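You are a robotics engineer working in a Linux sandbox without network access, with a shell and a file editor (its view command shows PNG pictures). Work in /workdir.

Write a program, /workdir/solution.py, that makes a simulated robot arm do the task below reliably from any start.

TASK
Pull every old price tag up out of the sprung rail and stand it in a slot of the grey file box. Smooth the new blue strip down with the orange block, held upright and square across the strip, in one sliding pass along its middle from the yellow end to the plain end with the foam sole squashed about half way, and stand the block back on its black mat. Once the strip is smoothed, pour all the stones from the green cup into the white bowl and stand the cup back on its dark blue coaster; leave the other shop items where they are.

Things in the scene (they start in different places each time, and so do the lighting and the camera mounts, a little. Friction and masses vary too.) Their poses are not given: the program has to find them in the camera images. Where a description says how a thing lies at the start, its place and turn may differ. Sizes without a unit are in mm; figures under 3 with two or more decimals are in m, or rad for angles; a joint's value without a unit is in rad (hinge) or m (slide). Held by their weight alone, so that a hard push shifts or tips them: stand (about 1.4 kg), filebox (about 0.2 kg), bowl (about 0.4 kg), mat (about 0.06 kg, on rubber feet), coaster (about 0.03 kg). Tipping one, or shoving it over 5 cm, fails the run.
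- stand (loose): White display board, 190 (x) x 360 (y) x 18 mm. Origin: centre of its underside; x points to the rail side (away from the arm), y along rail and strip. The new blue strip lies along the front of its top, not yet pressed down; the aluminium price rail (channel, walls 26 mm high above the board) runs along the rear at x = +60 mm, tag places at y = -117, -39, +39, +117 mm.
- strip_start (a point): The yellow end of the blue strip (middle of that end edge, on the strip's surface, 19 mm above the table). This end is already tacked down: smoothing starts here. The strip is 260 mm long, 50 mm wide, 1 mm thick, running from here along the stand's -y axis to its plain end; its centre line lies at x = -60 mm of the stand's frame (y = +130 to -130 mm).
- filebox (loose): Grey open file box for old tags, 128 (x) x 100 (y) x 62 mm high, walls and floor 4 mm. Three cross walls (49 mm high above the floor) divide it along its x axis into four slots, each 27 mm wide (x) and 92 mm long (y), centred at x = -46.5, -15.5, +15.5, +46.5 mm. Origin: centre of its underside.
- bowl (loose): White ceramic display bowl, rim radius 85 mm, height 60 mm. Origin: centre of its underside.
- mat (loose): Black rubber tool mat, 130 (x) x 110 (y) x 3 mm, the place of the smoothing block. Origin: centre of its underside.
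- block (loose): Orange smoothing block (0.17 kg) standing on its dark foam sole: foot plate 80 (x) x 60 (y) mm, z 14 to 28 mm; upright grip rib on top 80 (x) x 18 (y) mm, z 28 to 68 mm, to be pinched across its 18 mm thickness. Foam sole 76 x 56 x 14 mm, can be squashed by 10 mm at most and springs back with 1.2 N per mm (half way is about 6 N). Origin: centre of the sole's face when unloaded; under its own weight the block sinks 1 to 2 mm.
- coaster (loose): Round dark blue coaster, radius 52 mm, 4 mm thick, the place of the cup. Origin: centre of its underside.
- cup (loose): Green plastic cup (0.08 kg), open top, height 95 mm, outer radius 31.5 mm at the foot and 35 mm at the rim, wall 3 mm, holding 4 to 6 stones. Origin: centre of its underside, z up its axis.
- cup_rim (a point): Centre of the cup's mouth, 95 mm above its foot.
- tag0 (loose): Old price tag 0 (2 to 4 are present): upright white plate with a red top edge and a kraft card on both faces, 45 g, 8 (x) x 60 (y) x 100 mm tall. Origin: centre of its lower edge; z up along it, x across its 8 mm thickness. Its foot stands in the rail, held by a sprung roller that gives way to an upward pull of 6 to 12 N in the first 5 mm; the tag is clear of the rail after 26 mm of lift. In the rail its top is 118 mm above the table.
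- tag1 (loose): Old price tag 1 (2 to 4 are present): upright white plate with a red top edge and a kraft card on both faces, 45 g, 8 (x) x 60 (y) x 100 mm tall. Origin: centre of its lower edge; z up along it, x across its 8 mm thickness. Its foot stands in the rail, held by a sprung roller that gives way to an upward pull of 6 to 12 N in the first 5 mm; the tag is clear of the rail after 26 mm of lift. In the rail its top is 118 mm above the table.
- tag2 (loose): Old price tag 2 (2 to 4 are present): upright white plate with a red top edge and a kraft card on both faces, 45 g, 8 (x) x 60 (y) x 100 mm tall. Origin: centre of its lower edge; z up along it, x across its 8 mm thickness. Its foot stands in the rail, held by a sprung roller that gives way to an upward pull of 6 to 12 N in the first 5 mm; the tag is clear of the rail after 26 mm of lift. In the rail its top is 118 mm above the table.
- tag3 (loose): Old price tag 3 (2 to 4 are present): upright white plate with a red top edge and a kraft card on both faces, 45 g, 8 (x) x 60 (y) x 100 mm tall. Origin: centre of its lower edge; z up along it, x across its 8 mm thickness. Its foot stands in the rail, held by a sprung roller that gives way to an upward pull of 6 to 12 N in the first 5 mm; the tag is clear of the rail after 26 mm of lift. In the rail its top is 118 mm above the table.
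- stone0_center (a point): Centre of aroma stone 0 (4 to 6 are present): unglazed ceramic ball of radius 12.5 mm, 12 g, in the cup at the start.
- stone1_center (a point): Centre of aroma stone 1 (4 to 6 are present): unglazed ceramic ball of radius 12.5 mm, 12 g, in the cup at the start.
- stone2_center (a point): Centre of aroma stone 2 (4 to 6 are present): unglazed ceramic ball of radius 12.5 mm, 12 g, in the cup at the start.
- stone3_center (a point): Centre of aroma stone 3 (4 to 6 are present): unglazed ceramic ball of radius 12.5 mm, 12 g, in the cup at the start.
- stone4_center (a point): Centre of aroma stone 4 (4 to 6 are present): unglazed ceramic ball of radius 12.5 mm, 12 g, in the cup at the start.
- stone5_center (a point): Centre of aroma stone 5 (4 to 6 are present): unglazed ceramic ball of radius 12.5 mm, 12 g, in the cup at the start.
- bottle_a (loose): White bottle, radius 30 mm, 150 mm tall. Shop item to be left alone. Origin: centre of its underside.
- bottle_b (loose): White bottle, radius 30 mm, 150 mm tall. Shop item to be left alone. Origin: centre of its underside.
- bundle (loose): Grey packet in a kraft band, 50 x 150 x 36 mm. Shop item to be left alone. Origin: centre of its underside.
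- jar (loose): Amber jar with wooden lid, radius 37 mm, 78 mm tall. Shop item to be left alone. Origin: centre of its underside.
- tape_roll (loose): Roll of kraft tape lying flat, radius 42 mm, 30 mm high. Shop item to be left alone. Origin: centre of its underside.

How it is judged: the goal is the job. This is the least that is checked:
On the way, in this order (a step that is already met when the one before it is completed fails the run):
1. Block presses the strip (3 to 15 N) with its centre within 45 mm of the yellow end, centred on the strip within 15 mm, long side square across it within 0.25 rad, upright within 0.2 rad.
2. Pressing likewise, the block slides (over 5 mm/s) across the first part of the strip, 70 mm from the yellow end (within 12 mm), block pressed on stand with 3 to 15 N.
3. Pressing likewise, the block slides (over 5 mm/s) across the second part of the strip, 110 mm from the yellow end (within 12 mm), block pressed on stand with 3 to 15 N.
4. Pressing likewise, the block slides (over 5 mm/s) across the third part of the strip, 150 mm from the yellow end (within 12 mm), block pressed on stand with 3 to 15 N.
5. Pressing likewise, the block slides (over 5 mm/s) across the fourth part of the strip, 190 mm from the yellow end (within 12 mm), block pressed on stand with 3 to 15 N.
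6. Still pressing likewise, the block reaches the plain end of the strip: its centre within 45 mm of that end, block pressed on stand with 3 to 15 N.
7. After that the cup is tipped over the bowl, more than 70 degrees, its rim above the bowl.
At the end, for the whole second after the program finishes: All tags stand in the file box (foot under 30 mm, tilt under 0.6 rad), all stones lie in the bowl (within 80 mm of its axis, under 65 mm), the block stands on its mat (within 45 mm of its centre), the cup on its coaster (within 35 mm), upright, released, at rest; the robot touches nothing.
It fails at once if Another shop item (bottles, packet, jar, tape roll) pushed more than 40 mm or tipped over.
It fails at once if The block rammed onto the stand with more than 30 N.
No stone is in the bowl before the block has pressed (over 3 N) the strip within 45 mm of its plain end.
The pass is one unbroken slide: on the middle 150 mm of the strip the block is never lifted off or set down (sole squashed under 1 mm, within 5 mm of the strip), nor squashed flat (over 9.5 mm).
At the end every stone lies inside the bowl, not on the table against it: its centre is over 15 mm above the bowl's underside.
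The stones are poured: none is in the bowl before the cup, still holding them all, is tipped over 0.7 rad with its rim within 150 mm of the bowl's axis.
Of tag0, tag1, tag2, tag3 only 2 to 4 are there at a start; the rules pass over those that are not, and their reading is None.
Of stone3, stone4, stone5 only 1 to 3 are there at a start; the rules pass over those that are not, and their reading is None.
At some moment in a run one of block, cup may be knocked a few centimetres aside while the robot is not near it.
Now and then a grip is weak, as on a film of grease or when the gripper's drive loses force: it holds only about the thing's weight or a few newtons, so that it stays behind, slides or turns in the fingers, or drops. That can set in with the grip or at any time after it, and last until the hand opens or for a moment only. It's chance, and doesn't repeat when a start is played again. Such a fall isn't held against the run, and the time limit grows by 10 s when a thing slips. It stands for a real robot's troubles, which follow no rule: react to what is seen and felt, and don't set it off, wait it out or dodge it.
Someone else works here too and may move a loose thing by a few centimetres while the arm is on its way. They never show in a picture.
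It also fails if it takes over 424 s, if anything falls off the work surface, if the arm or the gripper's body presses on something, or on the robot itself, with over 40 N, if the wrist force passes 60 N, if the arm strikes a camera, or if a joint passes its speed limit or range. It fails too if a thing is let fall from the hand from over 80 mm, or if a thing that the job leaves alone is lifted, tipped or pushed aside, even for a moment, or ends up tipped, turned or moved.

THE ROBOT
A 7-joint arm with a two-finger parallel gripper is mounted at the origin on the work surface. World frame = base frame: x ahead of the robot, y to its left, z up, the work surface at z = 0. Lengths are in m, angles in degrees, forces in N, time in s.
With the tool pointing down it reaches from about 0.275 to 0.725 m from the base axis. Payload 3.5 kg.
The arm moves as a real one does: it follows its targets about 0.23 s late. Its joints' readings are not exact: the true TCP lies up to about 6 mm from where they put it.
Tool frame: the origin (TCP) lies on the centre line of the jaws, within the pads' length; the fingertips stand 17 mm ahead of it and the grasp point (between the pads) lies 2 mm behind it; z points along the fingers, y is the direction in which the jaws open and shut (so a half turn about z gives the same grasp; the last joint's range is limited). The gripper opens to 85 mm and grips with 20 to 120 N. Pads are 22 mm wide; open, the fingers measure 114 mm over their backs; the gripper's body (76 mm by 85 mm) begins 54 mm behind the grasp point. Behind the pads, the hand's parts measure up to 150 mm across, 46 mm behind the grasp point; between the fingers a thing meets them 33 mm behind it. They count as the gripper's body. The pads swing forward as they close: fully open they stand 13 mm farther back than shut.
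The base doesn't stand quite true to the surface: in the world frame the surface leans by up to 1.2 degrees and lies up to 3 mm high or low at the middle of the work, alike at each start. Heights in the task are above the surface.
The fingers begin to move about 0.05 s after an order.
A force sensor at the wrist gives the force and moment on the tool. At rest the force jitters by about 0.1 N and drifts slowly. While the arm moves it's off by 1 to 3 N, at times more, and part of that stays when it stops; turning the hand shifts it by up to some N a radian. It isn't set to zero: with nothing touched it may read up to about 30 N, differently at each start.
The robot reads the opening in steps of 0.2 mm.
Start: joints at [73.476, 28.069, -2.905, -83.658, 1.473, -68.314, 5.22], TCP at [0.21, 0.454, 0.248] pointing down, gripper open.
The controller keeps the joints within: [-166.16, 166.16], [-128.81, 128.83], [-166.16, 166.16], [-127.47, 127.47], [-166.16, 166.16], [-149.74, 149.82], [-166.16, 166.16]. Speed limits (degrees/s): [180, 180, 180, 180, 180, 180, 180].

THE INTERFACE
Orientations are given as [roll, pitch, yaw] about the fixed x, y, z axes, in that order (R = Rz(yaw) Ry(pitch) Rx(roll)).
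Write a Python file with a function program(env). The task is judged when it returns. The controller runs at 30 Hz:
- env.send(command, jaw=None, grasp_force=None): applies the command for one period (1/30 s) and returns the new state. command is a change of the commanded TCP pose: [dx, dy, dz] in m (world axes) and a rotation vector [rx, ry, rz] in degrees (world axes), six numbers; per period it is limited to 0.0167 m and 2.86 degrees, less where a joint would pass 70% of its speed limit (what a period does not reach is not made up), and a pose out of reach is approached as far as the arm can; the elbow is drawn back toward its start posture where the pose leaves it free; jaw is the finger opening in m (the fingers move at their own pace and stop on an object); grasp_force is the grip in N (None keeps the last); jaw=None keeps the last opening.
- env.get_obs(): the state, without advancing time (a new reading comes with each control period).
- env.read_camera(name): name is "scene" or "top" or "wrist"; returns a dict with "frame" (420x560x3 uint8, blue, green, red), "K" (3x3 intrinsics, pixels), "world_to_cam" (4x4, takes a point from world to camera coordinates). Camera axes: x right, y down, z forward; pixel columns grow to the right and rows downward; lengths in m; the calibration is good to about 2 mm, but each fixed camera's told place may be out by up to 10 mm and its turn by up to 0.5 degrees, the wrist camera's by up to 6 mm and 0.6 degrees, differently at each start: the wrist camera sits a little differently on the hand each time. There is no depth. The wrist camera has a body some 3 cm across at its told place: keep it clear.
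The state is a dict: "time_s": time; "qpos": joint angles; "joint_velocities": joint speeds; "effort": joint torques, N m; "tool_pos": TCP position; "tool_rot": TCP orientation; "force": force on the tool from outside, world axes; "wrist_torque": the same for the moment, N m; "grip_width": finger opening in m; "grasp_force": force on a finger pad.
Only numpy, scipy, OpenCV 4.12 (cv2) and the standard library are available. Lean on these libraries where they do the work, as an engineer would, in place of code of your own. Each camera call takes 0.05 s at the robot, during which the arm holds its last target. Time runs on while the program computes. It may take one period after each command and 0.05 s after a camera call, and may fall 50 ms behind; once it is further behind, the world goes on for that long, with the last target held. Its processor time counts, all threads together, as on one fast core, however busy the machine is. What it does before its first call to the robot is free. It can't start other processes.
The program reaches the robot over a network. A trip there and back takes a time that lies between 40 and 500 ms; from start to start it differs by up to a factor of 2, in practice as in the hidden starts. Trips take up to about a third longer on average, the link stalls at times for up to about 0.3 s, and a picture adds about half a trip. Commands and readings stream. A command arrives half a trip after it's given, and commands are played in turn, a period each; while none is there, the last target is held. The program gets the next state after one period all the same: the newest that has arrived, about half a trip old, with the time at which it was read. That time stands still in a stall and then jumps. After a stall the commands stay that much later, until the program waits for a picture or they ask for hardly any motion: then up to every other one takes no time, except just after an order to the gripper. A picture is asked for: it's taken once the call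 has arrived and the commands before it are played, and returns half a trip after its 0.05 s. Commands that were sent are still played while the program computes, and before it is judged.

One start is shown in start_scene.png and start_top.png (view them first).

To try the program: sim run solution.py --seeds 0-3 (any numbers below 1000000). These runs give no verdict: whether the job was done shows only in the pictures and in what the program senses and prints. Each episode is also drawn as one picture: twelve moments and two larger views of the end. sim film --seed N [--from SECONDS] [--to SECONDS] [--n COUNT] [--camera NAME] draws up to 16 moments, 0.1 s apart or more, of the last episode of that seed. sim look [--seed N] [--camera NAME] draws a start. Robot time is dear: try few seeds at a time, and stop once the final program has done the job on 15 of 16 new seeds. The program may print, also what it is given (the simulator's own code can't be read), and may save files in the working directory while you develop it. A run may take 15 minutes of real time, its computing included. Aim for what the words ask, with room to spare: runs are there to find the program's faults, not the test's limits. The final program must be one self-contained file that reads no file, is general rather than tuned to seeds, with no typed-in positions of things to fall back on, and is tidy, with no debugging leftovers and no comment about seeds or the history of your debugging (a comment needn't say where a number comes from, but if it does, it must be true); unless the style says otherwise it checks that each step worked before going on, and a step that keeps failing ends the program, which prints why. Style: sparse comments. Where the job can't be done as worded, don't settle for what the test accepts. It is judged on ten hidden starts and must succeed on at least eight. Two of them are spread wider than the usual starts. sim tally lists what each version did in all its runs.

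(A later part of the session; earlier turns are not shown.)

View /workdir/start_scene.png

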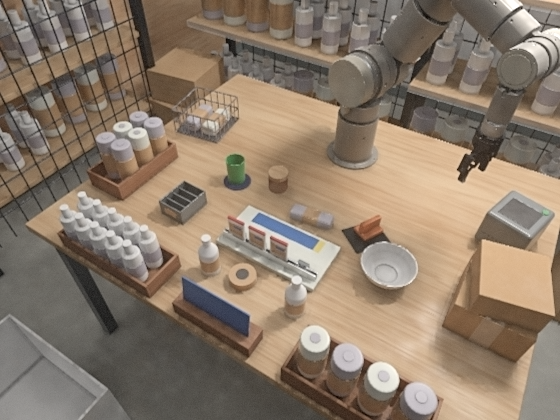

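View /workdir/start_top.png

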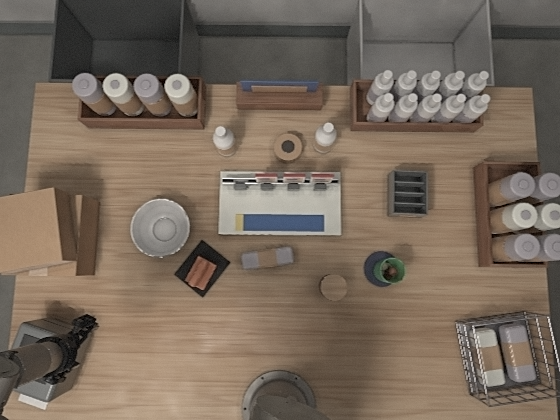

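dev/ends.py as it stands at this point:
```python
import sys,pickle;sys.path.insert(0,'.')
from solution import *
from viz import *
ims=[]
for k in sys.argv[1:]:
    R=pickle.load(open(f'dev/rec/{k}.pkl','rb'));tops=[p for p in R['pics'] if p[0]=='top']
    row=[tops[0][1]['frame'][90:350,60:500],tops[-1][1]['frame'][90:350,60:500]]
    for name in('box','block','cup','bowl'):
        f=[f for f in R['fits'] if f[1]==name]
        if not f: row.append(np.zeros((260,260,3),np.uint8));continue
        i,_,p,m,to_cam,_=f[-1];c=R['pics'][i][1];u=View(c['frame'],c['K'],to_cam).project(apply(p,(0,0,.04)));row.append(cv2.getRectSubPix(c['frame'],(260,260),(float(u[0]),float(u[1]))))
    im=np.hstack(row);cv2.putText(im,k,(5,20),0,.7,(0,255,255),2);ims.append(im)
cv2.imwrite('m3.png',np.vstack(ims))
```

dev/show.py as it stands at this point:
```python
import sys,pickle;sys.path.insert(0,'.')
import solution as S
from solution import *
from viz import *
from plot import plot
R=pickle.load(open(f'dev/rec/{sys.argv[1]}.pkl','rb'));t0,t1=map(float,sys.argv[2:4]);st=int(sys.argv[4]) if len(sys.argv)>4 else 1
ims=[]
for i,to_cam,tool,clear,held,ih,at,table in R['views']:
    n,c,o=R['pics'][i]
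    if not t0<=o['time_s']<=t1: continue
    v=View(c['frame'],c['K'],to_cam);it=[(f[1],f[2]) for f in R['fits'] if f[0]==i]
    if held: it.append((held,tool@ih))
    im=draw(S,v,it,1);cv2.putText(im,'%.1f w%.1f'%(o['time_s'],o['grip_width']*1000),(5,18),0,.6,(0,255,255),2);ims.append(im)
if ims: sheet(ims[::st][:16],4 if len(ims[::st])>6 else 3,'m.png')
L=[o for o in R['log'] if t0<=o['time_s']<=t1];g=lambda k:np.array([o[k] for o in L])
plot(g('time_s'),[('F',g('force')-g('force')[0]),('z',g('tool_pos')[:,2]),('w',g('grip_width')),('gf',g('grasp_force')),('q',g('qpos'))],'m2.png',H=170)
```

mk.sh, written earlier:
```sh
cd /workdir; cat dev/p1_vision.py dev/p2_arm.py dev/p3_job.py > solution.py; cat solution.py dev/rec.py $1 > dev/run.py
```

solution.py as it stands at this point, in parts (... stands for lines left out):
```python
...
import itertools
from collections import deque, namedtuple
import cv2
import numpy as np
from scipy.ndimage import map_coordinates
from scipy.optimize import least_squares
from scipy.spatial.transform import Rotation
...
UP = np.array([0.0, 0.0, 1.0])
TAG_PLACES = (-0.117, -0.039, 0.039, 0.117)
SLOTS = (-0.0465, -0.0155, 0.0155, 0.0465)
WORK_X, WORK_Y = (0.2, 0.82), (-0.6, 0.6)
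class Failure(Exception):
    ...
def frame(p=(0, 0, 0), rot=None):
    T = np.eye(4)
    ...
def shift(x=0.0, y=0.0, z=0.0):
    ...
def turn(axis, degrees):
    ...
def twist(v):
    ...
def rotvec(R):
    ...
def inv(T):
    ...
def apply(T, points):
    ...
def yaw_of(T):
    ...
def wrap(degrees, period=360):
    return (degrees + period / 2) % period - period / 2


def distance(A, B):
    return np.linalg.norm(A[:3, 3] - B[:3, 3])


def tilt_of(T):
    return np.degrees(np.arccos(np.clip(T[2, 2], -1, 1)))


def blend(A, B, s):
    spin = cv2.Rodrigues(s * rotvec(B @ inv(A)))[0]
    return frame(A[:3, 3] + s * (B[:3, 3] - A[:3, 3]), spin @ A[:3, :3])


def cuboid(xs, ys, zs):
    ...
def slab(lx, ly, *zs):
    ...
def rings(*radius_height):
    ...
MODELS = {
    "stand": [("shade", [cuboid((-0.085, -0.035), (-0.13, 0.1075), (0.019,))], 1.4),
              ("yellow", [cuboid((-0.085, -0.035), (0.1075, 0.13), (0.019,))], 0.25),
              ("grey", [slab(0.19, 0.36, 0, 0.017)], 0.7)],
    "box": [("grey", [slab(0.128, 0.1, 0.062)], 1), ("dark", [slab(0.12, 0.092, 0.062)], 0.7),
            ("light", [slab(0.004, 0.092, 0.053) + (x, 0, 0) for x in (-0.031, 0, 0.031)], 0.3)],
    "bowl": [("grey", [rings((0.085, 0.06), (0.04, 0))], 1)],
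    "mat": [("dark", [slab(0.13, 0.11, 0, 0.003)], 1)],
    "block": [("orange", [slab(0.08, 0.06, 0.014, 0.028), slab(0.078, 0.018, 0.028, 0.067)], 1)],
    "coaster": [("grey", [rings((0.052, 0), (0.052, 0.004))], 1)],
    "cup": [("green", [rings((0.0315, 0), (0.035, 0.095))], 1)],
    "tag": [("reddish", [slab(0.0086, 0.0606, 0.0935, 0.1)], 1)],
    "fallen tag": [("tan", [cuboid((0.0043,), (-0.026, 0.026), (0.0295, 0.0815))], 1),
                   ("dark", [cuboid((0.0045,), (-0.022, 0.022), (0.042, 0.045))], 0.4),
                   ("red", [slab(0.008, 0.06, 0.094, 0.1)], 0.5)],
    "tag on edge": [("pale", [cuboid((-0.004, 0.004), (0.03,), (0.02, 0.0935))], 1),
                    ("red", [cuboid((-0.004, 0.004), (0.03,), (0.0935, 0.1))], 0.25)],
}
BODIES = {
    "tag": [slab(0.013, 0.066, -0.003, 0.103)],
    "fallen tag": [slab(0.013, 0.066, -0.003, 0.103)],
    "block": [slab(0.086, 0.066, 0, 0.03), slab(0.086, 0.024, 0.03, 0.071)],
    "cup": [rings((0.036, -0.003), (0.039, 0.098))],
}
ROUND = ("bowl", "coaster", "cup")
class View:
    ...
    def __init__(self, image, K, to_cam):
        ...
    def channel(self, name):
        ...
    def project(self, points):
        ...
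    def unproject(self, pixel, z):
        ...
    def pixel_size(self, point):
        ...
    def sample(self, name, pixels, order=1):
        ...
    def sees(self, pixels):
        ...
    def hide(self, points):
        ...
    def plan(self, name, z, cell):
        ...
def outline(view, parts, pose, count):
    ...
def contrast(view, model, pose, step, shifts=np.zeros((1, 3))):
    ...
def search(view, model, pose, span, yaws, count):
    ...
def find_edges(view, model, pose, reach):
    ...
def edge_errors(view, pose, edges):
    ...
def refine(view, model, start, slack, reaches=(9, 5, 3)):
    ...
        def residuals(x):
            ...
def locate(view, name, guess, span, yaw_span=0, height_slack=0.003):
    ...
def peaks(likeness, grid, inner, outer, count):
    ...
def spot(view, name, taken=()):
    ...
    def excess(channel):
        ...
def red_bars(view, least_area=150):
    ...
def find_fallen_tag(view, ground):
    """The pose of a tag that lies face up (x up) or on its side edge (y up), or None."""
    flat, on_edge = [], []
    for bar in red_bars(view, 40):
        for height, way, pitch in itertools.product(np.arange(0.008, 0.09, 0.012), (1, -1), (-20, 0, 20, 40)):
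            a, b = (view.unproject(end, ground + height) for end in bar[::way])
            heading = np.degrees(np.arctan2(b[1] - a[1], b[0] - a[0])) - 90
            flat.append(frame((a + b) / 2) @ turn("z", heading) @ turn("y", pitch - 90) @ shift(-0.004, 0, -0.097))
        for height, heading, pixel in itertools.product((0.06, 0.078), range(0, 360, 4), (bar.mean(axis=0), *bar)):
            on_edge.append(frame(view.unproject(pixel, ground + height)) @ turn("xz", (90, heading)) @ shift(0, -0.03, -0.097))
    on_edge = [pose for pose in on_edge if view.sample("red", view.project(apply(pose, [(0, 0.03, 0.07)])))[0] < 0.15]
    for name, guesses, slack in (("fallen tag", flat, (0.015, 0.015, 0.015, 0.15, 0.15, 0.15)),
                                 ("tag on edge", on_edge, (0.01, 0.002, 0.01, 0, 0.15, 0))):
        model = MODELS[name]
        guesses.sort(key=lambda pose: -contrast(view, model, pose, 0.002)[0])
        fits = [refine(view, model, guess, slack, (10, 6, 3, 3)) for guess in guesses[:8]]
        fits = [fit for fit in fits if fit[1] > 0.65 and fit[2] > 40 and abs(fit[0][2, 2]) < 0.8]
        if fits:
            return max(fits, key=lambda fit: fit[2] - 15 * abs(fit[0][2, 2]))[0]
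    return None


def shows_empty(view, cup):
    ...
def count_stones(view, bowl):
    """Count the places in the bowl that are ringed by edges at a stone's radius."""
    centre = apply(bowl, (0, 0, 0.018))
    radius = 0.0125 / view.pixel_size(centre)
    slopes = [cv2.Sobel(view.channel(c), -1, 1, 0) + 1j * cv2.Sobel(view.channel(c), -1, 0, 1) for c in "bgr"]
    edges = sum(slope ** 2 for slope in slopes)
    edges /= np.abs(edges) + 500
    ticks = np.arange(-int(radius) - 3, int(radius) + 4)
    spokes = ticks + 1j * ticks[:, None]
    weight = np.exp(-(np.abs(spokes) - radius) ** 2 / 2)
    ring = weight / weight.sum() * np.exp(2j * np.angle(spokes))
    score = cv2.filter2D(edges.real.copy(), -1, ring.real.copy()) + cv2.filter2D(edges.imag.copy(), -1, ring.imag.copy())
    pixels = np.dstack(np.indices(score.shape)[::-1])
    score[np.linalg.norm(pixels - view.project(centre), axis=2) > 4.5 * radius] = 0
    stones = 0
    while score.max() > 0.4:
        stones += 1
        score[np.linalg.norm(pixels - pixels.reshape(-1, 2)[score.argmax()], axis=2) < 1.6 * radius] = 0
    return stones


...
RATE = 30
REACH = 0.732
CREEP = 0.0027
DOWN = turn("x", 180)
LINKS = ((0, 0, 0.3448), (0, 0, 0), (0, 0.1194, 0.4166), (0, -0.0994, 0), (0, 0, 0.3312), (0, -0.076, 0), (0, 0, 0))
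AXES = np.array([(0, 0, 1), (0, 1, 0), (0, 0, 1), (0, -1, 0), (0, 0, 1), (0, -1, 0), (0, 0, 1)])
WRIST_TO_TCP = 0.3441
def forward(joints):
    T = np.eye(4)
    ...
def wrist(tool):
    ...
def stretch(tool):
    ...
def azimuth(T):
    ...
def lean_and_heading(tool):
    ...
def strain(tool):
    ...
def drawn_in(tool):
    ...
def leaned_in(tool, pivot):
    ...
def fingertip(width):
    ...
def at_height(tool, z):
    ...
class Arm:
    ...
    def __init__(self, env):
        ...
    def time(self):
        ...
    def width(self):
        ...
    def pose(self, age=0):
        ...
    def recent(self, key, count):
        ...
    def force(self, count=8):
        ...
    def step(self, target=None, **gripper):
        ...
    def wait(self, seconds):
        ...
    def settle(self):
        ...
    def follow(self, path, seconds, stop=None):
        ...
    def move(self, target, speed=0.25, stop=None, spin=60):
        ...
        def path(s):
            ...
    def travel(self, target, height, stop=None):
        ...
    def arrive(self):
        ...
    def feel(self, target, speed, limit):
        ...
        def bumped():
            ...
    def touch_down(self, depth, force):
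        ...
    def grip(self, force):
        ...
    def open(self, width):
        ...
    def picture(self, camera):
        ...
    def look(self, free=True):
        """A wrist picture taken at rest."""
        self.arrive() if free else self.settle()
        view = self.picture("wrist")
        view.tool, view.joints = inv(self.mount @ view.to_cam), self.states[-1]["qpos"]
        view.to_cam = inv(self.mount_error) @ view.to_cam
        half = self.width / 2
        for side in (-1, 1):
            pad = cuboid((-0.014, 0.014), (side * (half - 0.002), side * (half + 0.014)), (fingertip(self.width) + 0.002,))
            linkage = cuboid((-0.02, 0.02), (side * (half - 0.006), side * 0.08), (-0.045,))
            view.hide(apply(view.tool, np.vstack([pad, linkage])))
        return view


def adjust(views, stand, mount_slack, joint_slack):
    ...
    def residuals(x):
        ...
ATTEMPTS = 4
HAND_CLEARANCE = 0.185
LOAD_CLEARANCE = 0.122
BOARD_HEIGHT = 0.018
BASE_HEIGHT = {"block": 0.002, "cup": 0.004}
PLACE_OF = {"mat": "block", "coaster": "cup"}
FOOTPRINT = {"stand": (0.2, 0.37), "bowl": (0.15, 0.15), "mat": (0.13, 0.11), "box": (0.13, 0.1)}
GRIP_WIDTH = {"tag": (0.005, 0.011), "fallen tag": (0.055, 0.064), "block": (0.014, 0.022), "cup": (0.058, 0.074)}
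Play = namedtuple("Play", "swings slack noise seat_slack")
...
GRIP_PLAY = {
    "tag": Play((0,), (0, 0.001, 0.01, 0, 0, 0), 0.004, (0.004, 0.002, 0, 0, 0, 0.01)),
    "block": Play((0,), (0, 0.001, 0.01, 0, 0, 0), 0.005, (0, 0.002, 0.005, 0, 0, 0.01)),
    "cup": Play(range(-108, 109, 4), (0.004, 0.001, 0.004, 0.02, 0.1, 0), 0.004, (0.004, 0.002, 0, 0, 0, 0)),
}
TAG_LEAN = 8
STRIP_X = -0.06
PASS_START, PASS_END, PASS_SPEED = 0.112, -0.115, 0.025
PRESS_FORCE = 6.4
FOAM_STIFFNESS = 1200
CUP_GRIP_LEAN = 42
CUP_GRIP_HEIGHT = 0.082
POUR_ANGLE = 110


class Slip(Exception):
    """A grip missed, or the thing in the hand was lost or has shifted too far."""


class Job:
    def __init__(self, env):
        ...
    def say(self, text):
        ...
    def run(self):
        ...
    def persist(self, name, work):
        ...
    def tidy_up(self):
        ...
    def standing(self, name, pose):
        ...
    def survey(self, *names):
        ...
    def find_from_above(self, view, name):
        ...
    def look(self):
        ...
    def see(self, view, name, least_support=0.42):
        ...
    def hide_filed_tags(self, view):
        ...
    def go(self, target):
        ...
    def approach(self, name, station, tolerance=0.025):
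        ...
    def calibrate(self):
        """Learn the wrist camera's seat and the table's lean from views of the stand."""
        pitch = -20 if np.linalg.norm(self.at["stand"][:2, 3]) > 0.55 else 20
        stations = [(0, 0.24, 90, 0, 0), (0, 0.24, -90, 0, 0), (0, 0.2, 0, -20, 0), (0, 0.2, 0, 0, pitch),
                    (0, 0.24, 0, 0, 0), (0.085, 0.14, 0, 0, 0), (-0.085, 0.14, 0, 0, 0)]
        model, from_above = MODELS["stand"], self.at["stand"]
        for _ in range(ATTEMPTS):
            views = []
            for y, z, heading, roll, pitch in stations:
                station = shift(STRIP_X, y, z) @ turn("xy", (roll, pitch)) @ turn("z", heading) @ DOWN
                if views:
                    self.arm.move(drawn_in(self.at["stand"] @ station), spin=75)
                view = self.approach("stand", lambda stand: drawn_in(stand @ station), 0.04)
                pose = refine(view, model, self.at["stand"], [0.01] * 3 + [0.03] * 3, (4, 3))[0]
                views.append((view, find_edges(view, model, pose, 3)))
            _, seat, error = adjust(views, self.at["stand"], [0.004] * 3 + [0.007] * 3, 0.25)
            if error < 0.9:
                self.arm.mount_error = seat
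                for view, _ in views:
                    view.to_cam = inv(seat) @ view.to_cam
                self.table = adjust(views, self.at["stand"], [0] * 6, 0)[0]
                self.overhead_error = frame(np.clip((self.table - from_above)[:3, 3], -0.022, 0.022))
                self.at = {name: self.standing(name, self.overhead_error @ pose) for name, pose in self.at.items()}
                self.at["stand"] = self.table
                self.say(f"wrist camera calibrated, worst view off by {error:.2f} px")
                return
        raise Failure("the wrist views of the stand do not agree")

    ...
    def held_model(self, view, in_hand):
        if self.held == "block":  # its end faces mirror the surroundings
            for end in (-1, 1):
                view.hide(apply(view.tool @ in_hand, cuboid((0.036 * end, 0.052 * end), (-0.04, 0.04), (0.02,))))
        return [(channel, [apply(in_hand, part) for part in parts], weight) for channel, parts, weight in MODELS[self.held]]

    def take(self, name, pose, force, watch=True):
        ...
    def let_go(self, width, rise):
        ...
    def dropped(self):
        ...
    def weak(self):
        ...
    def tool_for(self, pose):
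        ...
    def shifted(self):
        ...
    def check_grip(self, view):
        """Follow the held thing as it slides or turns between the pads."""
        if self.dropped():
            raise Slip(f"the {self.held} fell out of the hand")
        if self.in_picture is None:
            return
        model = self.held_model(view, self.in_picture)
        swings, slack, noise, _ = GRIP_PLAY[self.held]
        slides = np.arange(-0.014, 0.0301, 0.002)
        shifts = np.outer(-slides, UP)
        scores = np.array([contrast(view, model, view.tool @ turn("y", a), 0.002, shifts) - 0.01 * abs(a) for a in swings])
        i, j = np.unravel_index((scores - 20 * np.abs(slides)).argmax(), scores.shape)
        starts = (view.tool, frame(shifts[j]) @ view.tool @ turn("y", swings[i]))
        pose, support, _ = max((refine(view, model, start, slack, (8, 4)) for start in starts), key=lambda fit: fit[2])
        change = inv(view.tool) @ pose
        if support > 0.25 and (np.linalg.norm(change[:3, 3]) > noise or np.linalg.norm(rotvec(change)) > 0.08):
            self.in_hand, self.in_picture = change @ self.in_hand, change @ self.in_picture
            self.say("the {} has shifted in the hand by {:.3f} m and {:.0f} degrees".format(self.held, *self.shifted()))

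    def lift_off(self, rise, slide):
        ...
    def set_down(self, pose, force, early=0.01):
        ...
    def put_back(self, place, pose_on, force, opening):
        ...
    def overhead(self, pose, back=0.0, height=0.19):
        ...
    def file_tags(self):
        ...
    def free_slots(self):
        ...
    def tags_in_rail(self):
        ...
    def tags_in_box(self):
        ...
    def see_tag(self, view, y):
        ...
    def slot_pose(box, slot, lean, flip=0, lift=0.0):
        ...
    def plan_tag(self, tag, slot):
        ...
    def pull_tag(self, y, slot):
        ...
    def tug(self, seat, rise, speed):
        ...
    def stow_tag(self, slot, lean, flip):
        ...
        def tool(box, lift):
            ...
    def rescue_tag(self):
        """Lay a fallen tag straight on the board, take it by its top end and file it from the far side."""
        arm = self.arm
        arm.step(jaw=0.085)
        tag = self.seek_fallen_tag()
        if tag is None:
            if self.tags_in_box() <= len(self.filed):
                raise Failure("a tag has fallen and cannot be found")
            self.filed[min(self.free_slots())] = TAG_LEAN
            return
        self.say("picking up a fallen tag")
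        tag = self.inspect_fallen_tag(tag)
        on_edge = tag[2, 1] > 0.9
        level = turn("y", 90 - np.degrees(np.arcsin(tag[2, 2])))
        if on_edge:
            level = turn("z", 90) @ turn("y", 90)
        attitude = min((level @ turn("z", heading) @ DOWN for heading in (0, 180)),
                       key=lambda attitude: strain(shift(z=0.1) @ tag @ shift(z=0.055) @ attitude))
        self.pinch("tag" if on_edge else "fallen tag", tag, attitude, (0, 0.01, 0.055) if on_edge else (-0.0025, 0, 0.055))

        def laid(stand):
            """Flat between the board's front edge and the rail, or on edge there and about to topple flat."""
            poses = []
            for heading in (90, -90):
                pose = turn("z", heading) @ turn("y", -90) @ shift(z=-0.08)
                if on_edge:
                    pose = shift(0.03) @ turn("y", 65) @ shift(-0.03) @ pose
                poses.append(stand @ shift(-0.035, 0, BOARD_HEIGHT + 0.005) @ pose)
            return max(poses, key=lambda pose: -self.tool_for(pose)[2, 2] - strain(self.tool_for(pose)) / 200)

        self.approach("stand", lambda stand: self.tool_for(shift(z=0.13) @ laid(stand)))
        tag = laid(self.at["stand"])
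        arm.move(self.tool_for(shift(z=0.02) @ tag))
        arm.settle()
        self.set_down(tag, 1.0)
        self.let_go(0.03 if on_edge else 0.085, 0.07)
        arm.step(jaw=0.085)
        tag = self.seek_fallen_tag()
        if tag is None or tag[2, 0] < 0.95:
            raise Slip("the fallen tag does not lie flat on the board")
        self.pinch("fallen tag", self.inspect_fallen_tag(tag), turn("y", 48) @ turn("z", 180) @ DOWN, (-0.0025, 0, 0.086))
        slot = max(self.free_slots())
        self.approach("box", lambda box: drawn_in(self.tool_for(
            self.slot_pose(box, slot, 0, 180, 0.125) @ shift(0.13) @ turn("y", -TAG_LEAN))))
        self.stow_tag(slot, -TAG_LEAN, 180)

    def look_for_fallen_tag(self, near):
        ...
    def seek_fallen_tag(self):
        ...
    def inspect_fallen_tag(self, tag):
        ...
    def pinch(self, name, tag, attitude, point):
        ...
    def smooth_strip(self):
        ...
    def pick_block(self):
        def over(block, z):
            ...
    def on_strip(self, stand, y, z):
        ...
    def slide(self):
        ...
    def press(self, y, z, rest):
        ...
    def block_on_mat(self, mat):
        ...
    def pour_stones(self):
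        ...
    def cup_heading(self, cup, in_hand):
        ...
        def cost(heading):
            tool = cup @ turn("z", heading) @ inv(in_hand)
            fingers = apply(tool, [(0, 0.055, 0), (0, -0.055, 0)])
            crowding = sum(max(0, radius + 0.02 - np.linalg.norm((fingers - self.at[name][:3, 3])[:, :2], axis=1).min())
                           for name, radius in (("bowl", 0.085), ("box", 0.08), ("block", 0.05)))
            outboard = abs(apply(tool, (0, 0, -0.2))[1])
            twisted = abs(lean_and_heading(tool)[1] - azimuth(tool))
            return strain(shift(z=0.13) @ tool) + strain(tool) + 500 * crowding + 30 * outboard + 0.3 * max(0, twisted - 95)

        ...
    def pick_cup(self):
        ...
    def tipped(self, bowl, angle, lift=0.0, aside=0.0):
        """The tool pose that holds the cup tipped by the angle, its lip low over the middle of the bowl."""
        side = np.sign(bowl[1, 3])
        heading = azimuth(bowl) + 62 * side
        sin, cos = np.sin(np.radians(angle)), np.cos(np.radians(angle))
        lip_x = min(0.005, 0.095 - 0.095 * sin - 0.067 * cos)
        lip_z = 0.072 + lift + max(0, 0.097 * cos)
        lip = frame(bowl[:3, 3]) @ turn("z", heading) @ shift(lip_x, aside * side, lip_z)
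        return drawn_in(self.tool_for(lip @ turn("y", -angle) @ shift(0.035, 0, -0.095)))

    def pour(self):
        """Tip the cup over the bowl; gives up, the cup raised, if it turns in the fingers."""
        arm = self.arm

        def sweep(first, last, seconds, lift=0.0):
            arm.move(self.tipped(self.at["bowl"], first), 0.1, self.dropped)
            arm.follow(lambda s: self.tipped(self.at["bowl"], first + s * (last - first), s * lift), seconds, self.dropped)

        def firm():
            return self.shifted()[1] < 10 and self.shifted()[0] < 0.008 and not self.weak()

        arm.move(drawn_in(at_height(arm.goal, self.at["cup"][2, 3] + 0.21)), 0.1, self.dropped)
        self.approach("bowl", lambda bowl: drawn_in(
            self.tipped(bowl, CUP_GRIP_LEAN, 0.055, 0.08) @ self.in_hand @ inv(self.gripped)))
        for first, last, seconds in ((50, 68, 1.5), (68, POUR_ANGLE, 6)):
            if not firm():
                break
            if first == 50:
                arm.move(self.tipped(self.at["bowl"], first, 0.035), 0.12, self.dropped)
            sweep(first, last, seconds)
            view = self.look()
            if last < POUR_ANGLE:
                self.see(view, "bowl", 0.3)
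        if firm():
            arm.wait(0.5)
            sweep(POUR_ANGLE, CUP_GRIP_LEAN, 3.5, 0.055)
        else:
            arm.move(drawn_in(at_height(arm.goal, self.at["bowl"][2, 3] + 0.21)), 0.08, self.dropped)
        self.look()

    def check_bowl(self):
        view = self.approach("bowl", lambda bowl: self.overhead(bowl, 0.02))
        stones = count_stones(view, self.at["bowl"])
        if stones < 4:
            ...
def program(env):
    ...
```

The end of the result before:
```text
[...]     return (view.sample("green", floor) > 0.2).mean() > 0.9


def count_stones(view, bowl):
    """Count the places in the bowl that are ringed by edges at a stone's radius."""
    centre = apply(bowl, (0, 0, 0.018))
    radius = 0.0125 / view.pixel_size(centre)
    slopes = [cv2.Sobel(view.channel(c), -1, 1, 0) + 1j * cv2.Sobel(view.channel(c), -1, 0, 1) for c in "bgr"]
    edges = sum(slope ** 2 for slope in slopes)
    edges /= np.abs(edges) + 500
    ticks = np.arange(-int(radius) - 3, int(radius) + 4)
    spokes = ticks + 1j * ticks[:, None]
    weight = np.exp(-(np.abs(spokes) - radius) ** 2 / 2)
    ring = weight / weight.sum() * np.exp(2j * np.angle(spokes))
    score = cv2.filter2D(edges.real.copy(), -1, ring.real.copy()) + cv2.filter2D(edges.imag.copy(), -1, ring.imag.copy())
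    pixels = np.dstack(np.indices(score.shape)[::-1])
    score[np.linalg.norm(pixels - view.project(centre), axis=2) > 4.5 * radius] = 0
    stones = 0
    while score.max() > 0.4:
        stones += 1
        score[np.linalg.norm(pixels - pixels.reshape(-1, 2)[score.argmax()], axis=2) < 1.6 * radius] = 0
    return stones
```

```bash
cd /workdir && sed -n 275,395p dev/p3_job.py; awk 'length>120{print FILENAME": "FNR": "length}' dev/p[123]*.py; python3 -m pyflakes solution.py 2>&1 | head; for f in $(grep -oP '^\s*def \K\w+' solution.py); do c=$(grep -c "\b$f\b" solution.py); [ $c -lt 2 ] && echo unused $f; done; sim --help | head -40
```

```text
                self.at[name] = self.last_held
                self.let_go(opening, 0.07)
                view = self.approach(name, lambda pose: self.overhead(pose, 0.05 if name == "cup" else 0))
                if distance(self.at[name], self.at[place]) > 0.02:
                    raise Slip(f"the {name} did not end up on the {place}")
                return view
        raise Failure(f"the {name} cannot be lowered onto the {place}")

    def overhead(self, pose, back=0.0, height=0.19):
        """A station looking down on a pose, the hand turned no further than it has to be."""
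        az = azimuth(pose)
        heading = az + np.clip(lean_and_heading(self.arm.goal)[1] - az, -90, 90)
        return leaned_in(frame(pose[:3, 3]) @ turn("z", heading) @ shift(-back, 0, height) @ DOWN, pose[:3, 3])

    # ---- tags

    def file_tags(self):
        self.in_rail = self.tags_in_rail()
        total = len(self.in_rail)
        if total < 2:
            raise Failure(f"only {total} tags are seen in the rail")
        for _ in range(total + 2 * ATTEMPTS):
            try:
                if len(self.in_rail) + len(self.filed) < total:
                    self.rescue_tag()
                elif self.in_rail:
                    y = max(self.in_rail, key=lambda y: y * self.at["box"][1, 3])
                    slot = min(self.free_slots())
                    self.stow_tag(slot, TAG_LEAN, self.pull_tag(y, slot))
                    self.in_rail.remove(y)
            except Slip as slip:
                self.say(slip)
                if self.held:
                    self.last_held = blend(self.last_held, self.arm.goal @ self.in_hand, 0.6)
                self.let_go(min(self.arm.width + 0.014, 0.085), 0.05)
                self.in_rail = self.tags_in_rail()
            if len(self.filed) == total:
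                standing = self.tags_in_box()
                if standing < total:
                    raise Failure(f"only {standing} of {total} tags stand in the box")
                self.say(f"{total} tags filed")
                return
        raise Failure("the tags keep slipping")

    def free_slots(self):
        return [slot for slot in range(len(SLOTS)) if slot not in self.filed]

    def tags_in_rail(self):
        view = self.approach("stand", lambda stand: leaned_in(stand @ shift(0.02, 0, 0.26) @ DOWN, apply(stand, (0.06, 0, 0.1))))
        return [y for y in TAG_PLACES if self.see_tag(view, y) is not None]

    def tags_in_box(self):
        view = self.approach("box", lambda box: self.overhead(box, 0.02, 0.21))
        view.clear[:] = 1
        box = self.at["box"]
        tops = [apply(inv(box), view.unproject(bar.mean(axis=0), box[2, 3] + 0.1)) for bar in red_bars(view)]
        return sum(abs(x) < 0.085 and abs(y) < 0.03 for x, y, _ in tops)

    def see_tag(self, view, y):
        pose, support, _ = refine(view, MODELS["tag"], self.at["stand"] @ shift(0.06, y, BOARD_HEIGHT),
                                  (0.003, 0.006, 0.001, 0, 0, 0.01))
        return pose if support > 0.4 else None

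    @staticmethod
    def slot_pose(box, slot, lean, flip=0, lift=0.0):
        """A tag in a slot (0 is nearest the arm), its top leaning toward the arm."""
        outward = 0 if box[:2, 0] @ box[:2, 3] > 0 else 180
        return box @ turn("z", outward) @ shift(SLOTS[slot], 0, 0.004 + lift) @ turn("y", -lean) @ turn("z", flip)

    def plan_tag(self, tag, slot):
        """The grip and the way round in the slot that strain the arm least."""
        options = []
        for heading, lean, flip in itertools.product((90, -90), (0, 8, -8, 16, -16, 24, -24), (0, 180)):
            grip = shift(z=0.089) @ turn("x", lean) @ turn("z", heading) @ DOWN
            pulled = shift(z=0.04) @ tag @ grip
            over_box = self.slot_pose(self.at["box"], slot, TAG_LEAN, flip, 0.115) @ grip
            options.append((2 * strain(pulled) + strain(over_box) + 0.4 * abs(lean) + flip / 90, grip, flip))
        return min(options, key=lambda option: option[0])[1:]

    def pull_tag(self, y, slot):
        """Pull a tag out of the rail; returns which way round it is to go into the slot."""
        arm, place = self.arm, shift(0.06, y, BOARD_HEIGHT)
        grip, flip = self.plan_tag(self.at["stand"] @ place, slot)
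        arm.step(jaw=0.034)
        for _ in range(ATTEMPTS):
            view = self.approach("stand", lambda stand: drawn_in(shift(z=0.045) @ stand @ place @ grip), 0.008)
            tag = self.see_tag(view, y)
            if tag is None:
                raise Slip("the tag is not in its place")
            arm.move(shift(z=0.038) @ tag @ grip)
            if not arm.feel(tag @ grip, 0.04, 5):
                raise Slip("the fingers bumped into the tag")
            self.take("tag", tag, 45)
            if self.tug(tag, 0.013, 0.013) and self.tug(tag, 0.038, 0.05):
                arm.move(drawn_in(frame(self.at["stand"][:3, :3] @ (-0.035, 0, 0.07)) @ arm.goal), stop=self.dropped)
                return flip
            self.say("the tag stayed behind in the rail")
            self.held = None
            arm.open(0.034)
        raise Slip("the tag does not come out of the rail")

    def tug(self, seat, rise, speed):
        """Pull the held tag up from its seat; if it slides through the fingers, lower it again."""
        self.arm.feel(shift(z=rise) @ self.tool_for(seat), speed, 30)
        self.check_grip(self.arm.look(free=False))
        if self.shifted()[0] < 0.008:
            return True
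        self.arm.feel(shift(z=0.002) @ self.tool_for(seat), 0.015, 15)
        return False

    def stow_tag(self, slot, lean, flip):
        """Stand the held tag in a slot, leaning away from the slots still to be filled."""
        arm = self.arm

        def tool(box, lift):
            return self.tool_for(self.slot_pose(box, slot, lean, flip, lift))

        for _ in range(ATTEMPTS):
            self.approach("box", lambda box: drawn_in(tool(box, 0.12)), 0.02)
            above = drawn_in(tool(self.at["box"], 0.108))
            if np.linalg.norm((above - arm.goal)[:2, 3]) > 0.004:
dev/p1_vision.py: 371: 127
dev/p1_vision.py: 401: 121
dev/p2_arm.py: 220: 123
dev/p3_job.py: 194: 124
dev/p3_job.py: 242: 123
dev/p3_job.py: 323: 129
dev/p3_job.py: 426: 123
dev/p3_job.py: 448: 122
dev/p3_job.py: 606: 124
dev/p3_job.py: 641: 123
unused tilt_of
unused program
usage: sim [-h] {run,look,film,tally} ...

positional arguments:
  {run,look,film,tally}

options:
  -h, --help            show this help message and exit
```

```bash
cd /workdir && sed -n 262,276p dev/p3_job.py; ls -t /tmp/bash_jobs.$UID/ | head -0; grep -l "fall" /tmp/bash_jobs.$UID/*/stdout 2>/dev/null | xargs grep -h -i "highest fall" | grep -v "^version" | tail -30; sim run --help
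```

```text
        arm = self.arm
        if arm.feel(shift(z=0.0035) @ self.tool_for(pose), 0.035, 4) and not self.dropped():
            arm.touch_down(0.01, force)
        if self.dropped():
            raise Slip(f"the {self.held} fell out of the hand")
        return (arm.pose() @ self.in_hand)[2, 3] - pose[2, 3] < early

    def put_back(self, place, pose_on, force, opening):
        """Stand the held thing on its mat or coaster and see that it is there."""
        name = self.held
        for _ in range(ATTEMPTS):
            self.approach(place, lambda pose: self.tool_for(shift(z=0.05) @ pose_on(pose)), 0.012)
            if self.set_down(pose_on(self.at[place]), force):
                self.at[name] = self.last_held
                self.let_go(opening, 0.07)
usage: sim run [-h] [--seeds SEEDS] [--film] program

positional arguments:
  program

options:
  -h, --help     show this help message and exit
  --seeds SEEDS
  --film
```

```bash
cd /workdir && cat > dev/hook_b.py <<'EOF'
HS = {}
def HOOK(e, k):
    j = JOB[0]; o = e.get_obs()
    if o['time_s'] < 2: HS.clear()
    if j.held == 'block' and not j.smoothed and 'a' not in HS:
        p = apply(inv(j.at['stand']), o['tool_pos'])
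        if abs(p[0] + .06) < .02 and p[1] < 0.02 and p[2] < 0.07:
            HS['a'] = 1; print('HOOK slide', o['time_s']); return dict(jaw=0.027)
    if j.held == 'block' and j.smoothed and 'b' not in HS:
        p = apply(inv(j.at['stand']), o['tool_pos'])
        if p[2] > 0.10:
            HS['b'] = 1; print('HOOK drop block', o['time_s']); return dict(jaw=0.024)
    if j.held == 'cup' and 'c' not in HS and j.in_picture is not None:
        HS.setdefault('z', o['tool_pos'][2])
        if o['tool_pos'][2] > HS['z'] + 0.02:
            HS['c'] = 1; print('HOOK drop cup', o['time_s']); return dict(jaw=0.08)
    return k
EOF
sh dev/mk.sh dev/hook_b.py && sim run dev/run.py --seeds 20
```

```text
seed 20: ran (238.29 s, 5.08 s of it while the program computed)
  peaks (forces smoothed over 0.04 s; joint_speed as a share of its limit): {'wrist_N': 12.35, 'joint_speed': 0.4}; upsets: ['bowl was moved 26 mm at 21.0 s']
  printed:
      25.1 s  wrist camera calibrated, worst view off by 0.42 px
      85.0 s  2 tags filed
    HOOK slide 113.7333
     114.1 s  the grip on the block gave way; gripping it again where it stands
     126.3 s  slid along the strip, pressing with 6.2 to 8.2 N
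    HOOK drop block 130.05
     131.7 s  the block fell out of the hand
    HOOK drop cup 171.8417
     173.6 s  the cup fell out of the hand
     193.6 s  the cup has shifted in the hand by 0.004 m and 1 degrees
          see 193.6 bowl 26.4
     236.6 s  the cup is empty and about 5 stones are seen in the bowl
     236.6 s  done
    weak [(188.7, 9.2)] lag 0.71 qmax [ 73.  60.  33. 105.  48.  87. 120.] qmin4 45.0
    rec 145
seed 20 drawn, picture: /workdir/pics/film_26_20.png
1 run
```

```bash
cd /workdir && python3 dev/ends.py 145; sim tally | tail -3; python3 dev/show.py 145 108 128 >/dev/null
```

View /workdir/pics/film_26_20.png

View /workdir/m2.png

```text
version 9, dev/run.py: 8 runs, on seeds 161,165,173,177,189,236,250,257; peak wrist force 18 N, highest fall 70 mm, largest shift of a thing to be left alone 0 mm
version 10, dev/run.py: 1 runs, on seeds 20; peak wrist force 12 N, highest fall 70 mm, largest shift of a thing to be left alone 0 mm
The program as it stands hasn't run.
```

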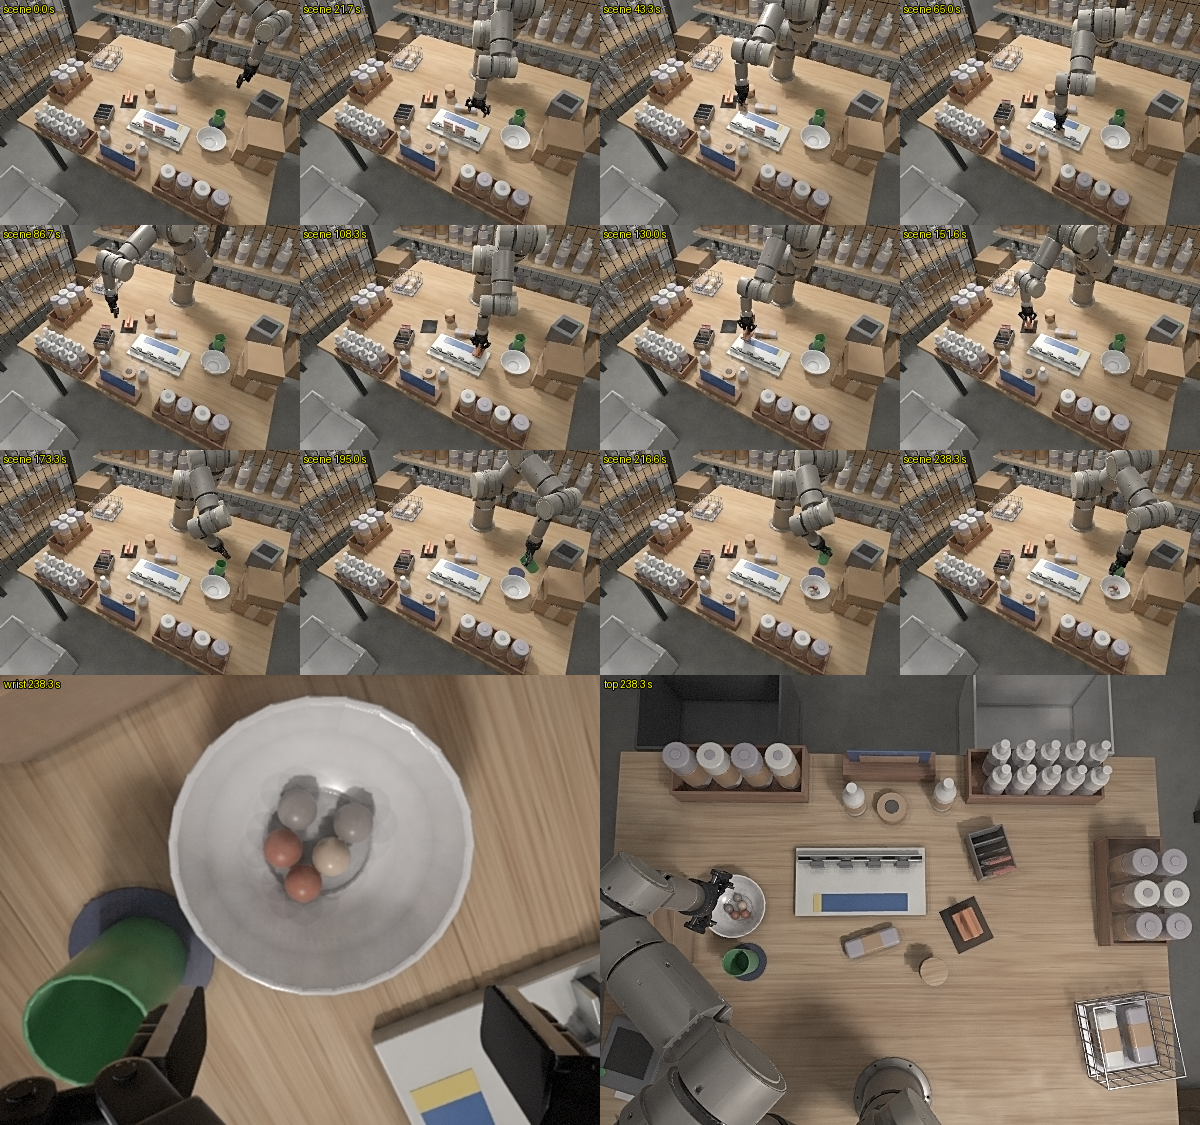

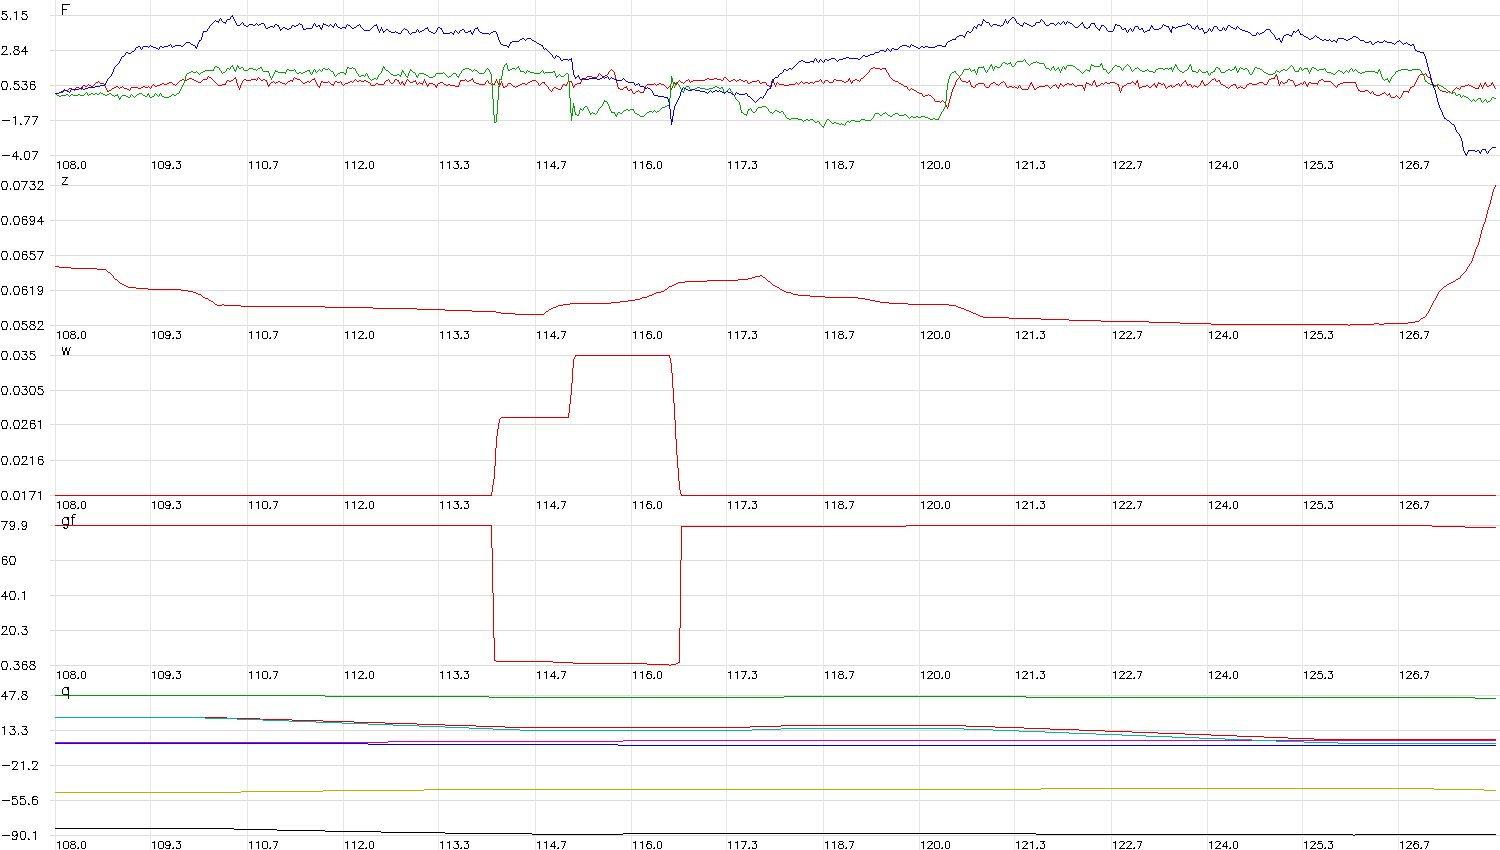

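```bash
cd /workdir && python3 - <<'EOF'
import re
def sub(path, pairs):
    s = open(path).read()
    for a, b in pairs:
        assert s.count(a) == 1, (path, a, s.count(a))
        s = s.replace(a, b)
    open(path, 'w').write(s)
sub('dev/p1_vision.py', [
('''def tilt_of(T):
    return np.degrees(np.arccos(np.clip(T[2, 2], -1, 1)))


''', ''),
('''            on_edge.append(frame(view.unproject(pixel, ground + height)) @ turn("xz", (90, heading)) @ shift(0, -0.03, -0.097))
''', '''            corner = frame(view.unproject(pixel, ground + height))
            on_edge.append(corner @ turn("xz", (90, heading)) @ shift(0, -0.03, -0.097))
'''),
('''    score = cv2.filter2D(edges.real.copy(), -1, ring.real.copy()) + cv2.filter2D(edges.imag.copy(), -1, ring.imag.copy())
''', '''    score = sum(cv2.filter2D(part(edges).copy(), -1, part(ring).copy()) for part in (np.real, np.imag))
''')])
sub('dev/p2_arm.py', [
('''            pad = cuboid((-0.014, 0.014), (side * (half - 0.002), side * (half + 0.014)), (fingertip(self.width) + 0.002,))
''', '''            pad = cuboid((-0.014, 0.014), (side * (half - 0.002), side * (half + 0.014)), (tip,))
'''),
('''        half = self.width / 2
''', '''        half, tip = self.width / 2, fingertip(self.width) + 0.002
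''')])
sub('dev/p3_job.py', [
('''        pitch = -20 if np.linalg.norm(self.at["stand"][:2, 3]) > 0.55 else 20
        stations = [(0, 0.24, 90, 0, 0), (0, 0.24, -90, 0, 0), (0, 0.2, 0, -20, 0), (0, 0.2, 0, 0, pitch),
''', '''        slant = -20 if np.linalg.norm(self.at["stand"][:2, 3]) > 0.55 else 20
        stations = [(0, 0.24, 90, 0, 0), (0, 0.24, -90, 0, 0), (0, 0.2, 0, -20, 0), (0, 0.2, 0, 0, slant),
'''),
('''        return [(channel, [apply(in_hand, part) for part in parts], weight) for channel, parts, weight in MODELS[self.held]]
''', '''        return [(channel, [apply(in_hand, part) for part in parts], weight)
                for channel, parts, weight in MODELS[self.held]]
'''),
('''        scores = np.array([contrast(view, model, view.tool @ turn("y", a), 0.002, shifts) - 0.01 * abs(a) for a in swings])
''', '''        scores = np.array([contrast(view, model, view.tool @ turn("y", swing), 0.002, shifts) - 0.01 * abs(swing)
                           for swing in swings])
'''),
('''        view = self.approach("stand", lambda stand: leaned_in(stand @ shift(0.02, 0, 0.26) @ DOWN, apply(stand, (0.06, 0, 0.1))))
''', '''        view = self.approach("stand", lambda stand: leaned_in(
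            stand @ shift(0.02, 0, 0.26) @ DOWN, apply(stand, (0.06, 0, 0.1))))
'''),
('''        self.pinch("tag" if on_edge else "fallen tag", tag, attitude, (0, 0.01, 0.055) if on_edge else (-0.0025, 0, 0.055))
''', '''        if on_edge:
            self.pinch("tag", tag, attitude, (0, 0.01, 0.055))
        else:
            self.pinch("fallen tag", tag, attitude, (-0.0025, 0, 0.055))
'''),
('''        self.pinch("fallen tag", self.inspect_fallen_tag(tag), turn("y", 48) @ turn("z", 180) @ DOWN, (-0.0025, 0, 0.086))
''', '''        tag = self.inspect_fallen_tag(tag)
        self.pinch("fallen tag", tag, turn("y", 48) @ turn("z", 180) @ DOWN, (-0.0025, 0, 0.086))
'''),
('''            return strain(shift(z=0.13) @ tool) + strain(tool) + 500 * crowding + 30 * outboard + 0.3 * max(0, twisted - 95)
''', '''            return (strain(shift(z=0.13) @ tool) + strain(tool)
                    + 500 * crowding + 30 * outboard + 0.3 * max(0, twisted - 95))
'''),
('''        sin, cos = np.sin(np.radians(angle)), np.cos(np.radians(angle))
        lip_x = min(0.005, 0.095 - 0.095 * sin - 0.067 * cos)
        lip_z = 0.072 + lift + max(0, 0.097 * cos)
        lip = frame(bowl[:3, 3]) @ turn("z", heading) @ shift(lip_x, aside * side, lip_z)
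''', '''        height = POUR_HEIGHT + lift + max(0, 0.097 * np.cos(np.radians(angle)))
        lip = frame(bowl[:3, 3]) @ turn("z", heading) @ shift(-0.025, aside * side, height)
'''),
('its lip low over the middle of the bowl', 'low over the bowl'),
('POUR_ANGLE = 110\n', 'POUR_ANGLE = 110\nPOUR_HEIGHT = 0.058\n'),
('CUP_GRIP_LEAN, 0.055, 0.08)', 'CUP_GRIP_LEAN, 0.069, 0.08)'),
('''        for first, last, seconds in ((50, 68, 1.5), (68, POUR_ANGLE, 6)):
            if not firm():
                break
            if first == 50:
                arm.move(self.tipped(self.at["bowl"], first, 0.035), 0.12, self.dropped)
            sweep(first, last, seconds)
            view = self.look()
            if last < POUR_ANGLE:
                self.see(view, "bowl", 0.3)
        if firm():
            arm.wait(0.5)
            sweep(POUR_ANGLE, CUP_GRIP_LEAN, 3.5, 0.055)
''', '''        if firm():
            arm.move(self.tipped(self.at["bowl"], 50, 0.049), 0.12, self.dropped)
            sweep(50, 68, 1.5, 0.014, 0.014)
            self.see(self.look(), "bowl", 0.3)
        if firm():
            sweep(68, POUR_ANGLE, 6)
            self.look()
        if firm():
            arm.wait(0.5)
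            sweep(POUR_ANGLE, CUP_GRIP_LEAN, 3.5, 0, 0.069)
'''),
('''        def sweep(first, last, seconds, lift=0.0):
            arm.move(self.tipped(self.at["bowl"], first), 0.1, self.dropped)
            arm.follow(lambda s: self.tipped(self.at["bowl"], first + s * (last - first), s * lift), seconds, self.dropped)
''', '''        def sweep(first, last, seconds, first_lift=0.0, last_lift=0.0):
            def path(s):
                return self.tipped(self.at["bowl"], first + s * (last - first), first_lift + s * (last_lift - first_lift))

            arm.move(path(0), 0.1, self.dropped)
            arm.follow(path, seconds, self.dropped)
'''),
])
sub('dev/p3_job.py', [
('''                return self.tipped(self.at["bowl"], first + s * (last - first), first_lift + s * (last_lift - first_lift))
''', '''                lift = first_lift + s * (last_lift - first_lift)
                return self.tipped(self.at["bowl"], first + s * (last - first), lift)
''')])
EOF
sh dev/mk.sh; awk 'length>120' solution.py; cat dev/t13.py | head -60; python3 dev/t13.py | tail -20
```

```text
import sys,pickle,glob;sys.path.insert(0,'.')
from solution import *
out=pickle.load(open('dev/scan.pk','rb'));rows=[]
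for s,at in out.items():
    j=Job.__new__(Job);j.at=at;a=b=c=0;ln=0
    ys=sorted(TAG_PLACES,key=lambda y:-y*at['box'][1,3])
    for slot,y in enumerate(ys):
        tag=at['stand']@shift(.06,y,.018);g,f=j.plan_tag(tag,slot)
        a=max(a,stretch(shift(z=.038)@tag@g));T=j.slot_pose(at['box'],slot,8,f,.108)@g;b=max(b,stretch(T));ln=max(ln,tilt_of(g@DOWN));c=max(c,abs(lean_and_heading(T)[1]-azimuth(T)))
    j.in_hand=inv(shift(z=CUP_GRIP_HEIGHT)@turn('y',CUP_GRIP_LEAN)@DOWN)
    P=[j.tipped(at['bowl'],50,.035),j.tipped(at['bowl'],42,.055),j.tipped(at['bowl'],110)]
    h=j.cup_heading(at['cup'],j.in_hand);C=j.tool_for(at['cup']@turn('z',h))
    rows.append((s,a,b,ln,c,stretch(P[0]),stretch(P[1]),stretch(P[2]),stretch(shift(z=.13)@C),abs(lean_and_heading(C)[1]-azimuth(C))))
r=np.array(rows)
for k,n in enumerate('pull box lean twist pour50 back42 pour110 cup cuptwist'.split(),1):
    o=np.argsort(-r[:,k])[:4];print(n,[(int(r[i,0]),round(float(r[i,k]),3)) for i in o],'min',r[:,k].min().round(3))
Traceback (most recent call last):
  File "/workdir/dev/t13.py", line 9, in <module>
    a=max(a,stretch(shift(z=.038)@tag@g));T=j.slot_pose(at['box'],slot,8,f,.108)@g;b=max(b,stretch(T));ln=max(ln,tilt_of(g@DOWN));c=max(c,abs(lean_and_heading(T)[1]-azimuth(T)))
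                                                                                                                 ^^^^^^^
NameError: name 'tilt_of' is not defined
```

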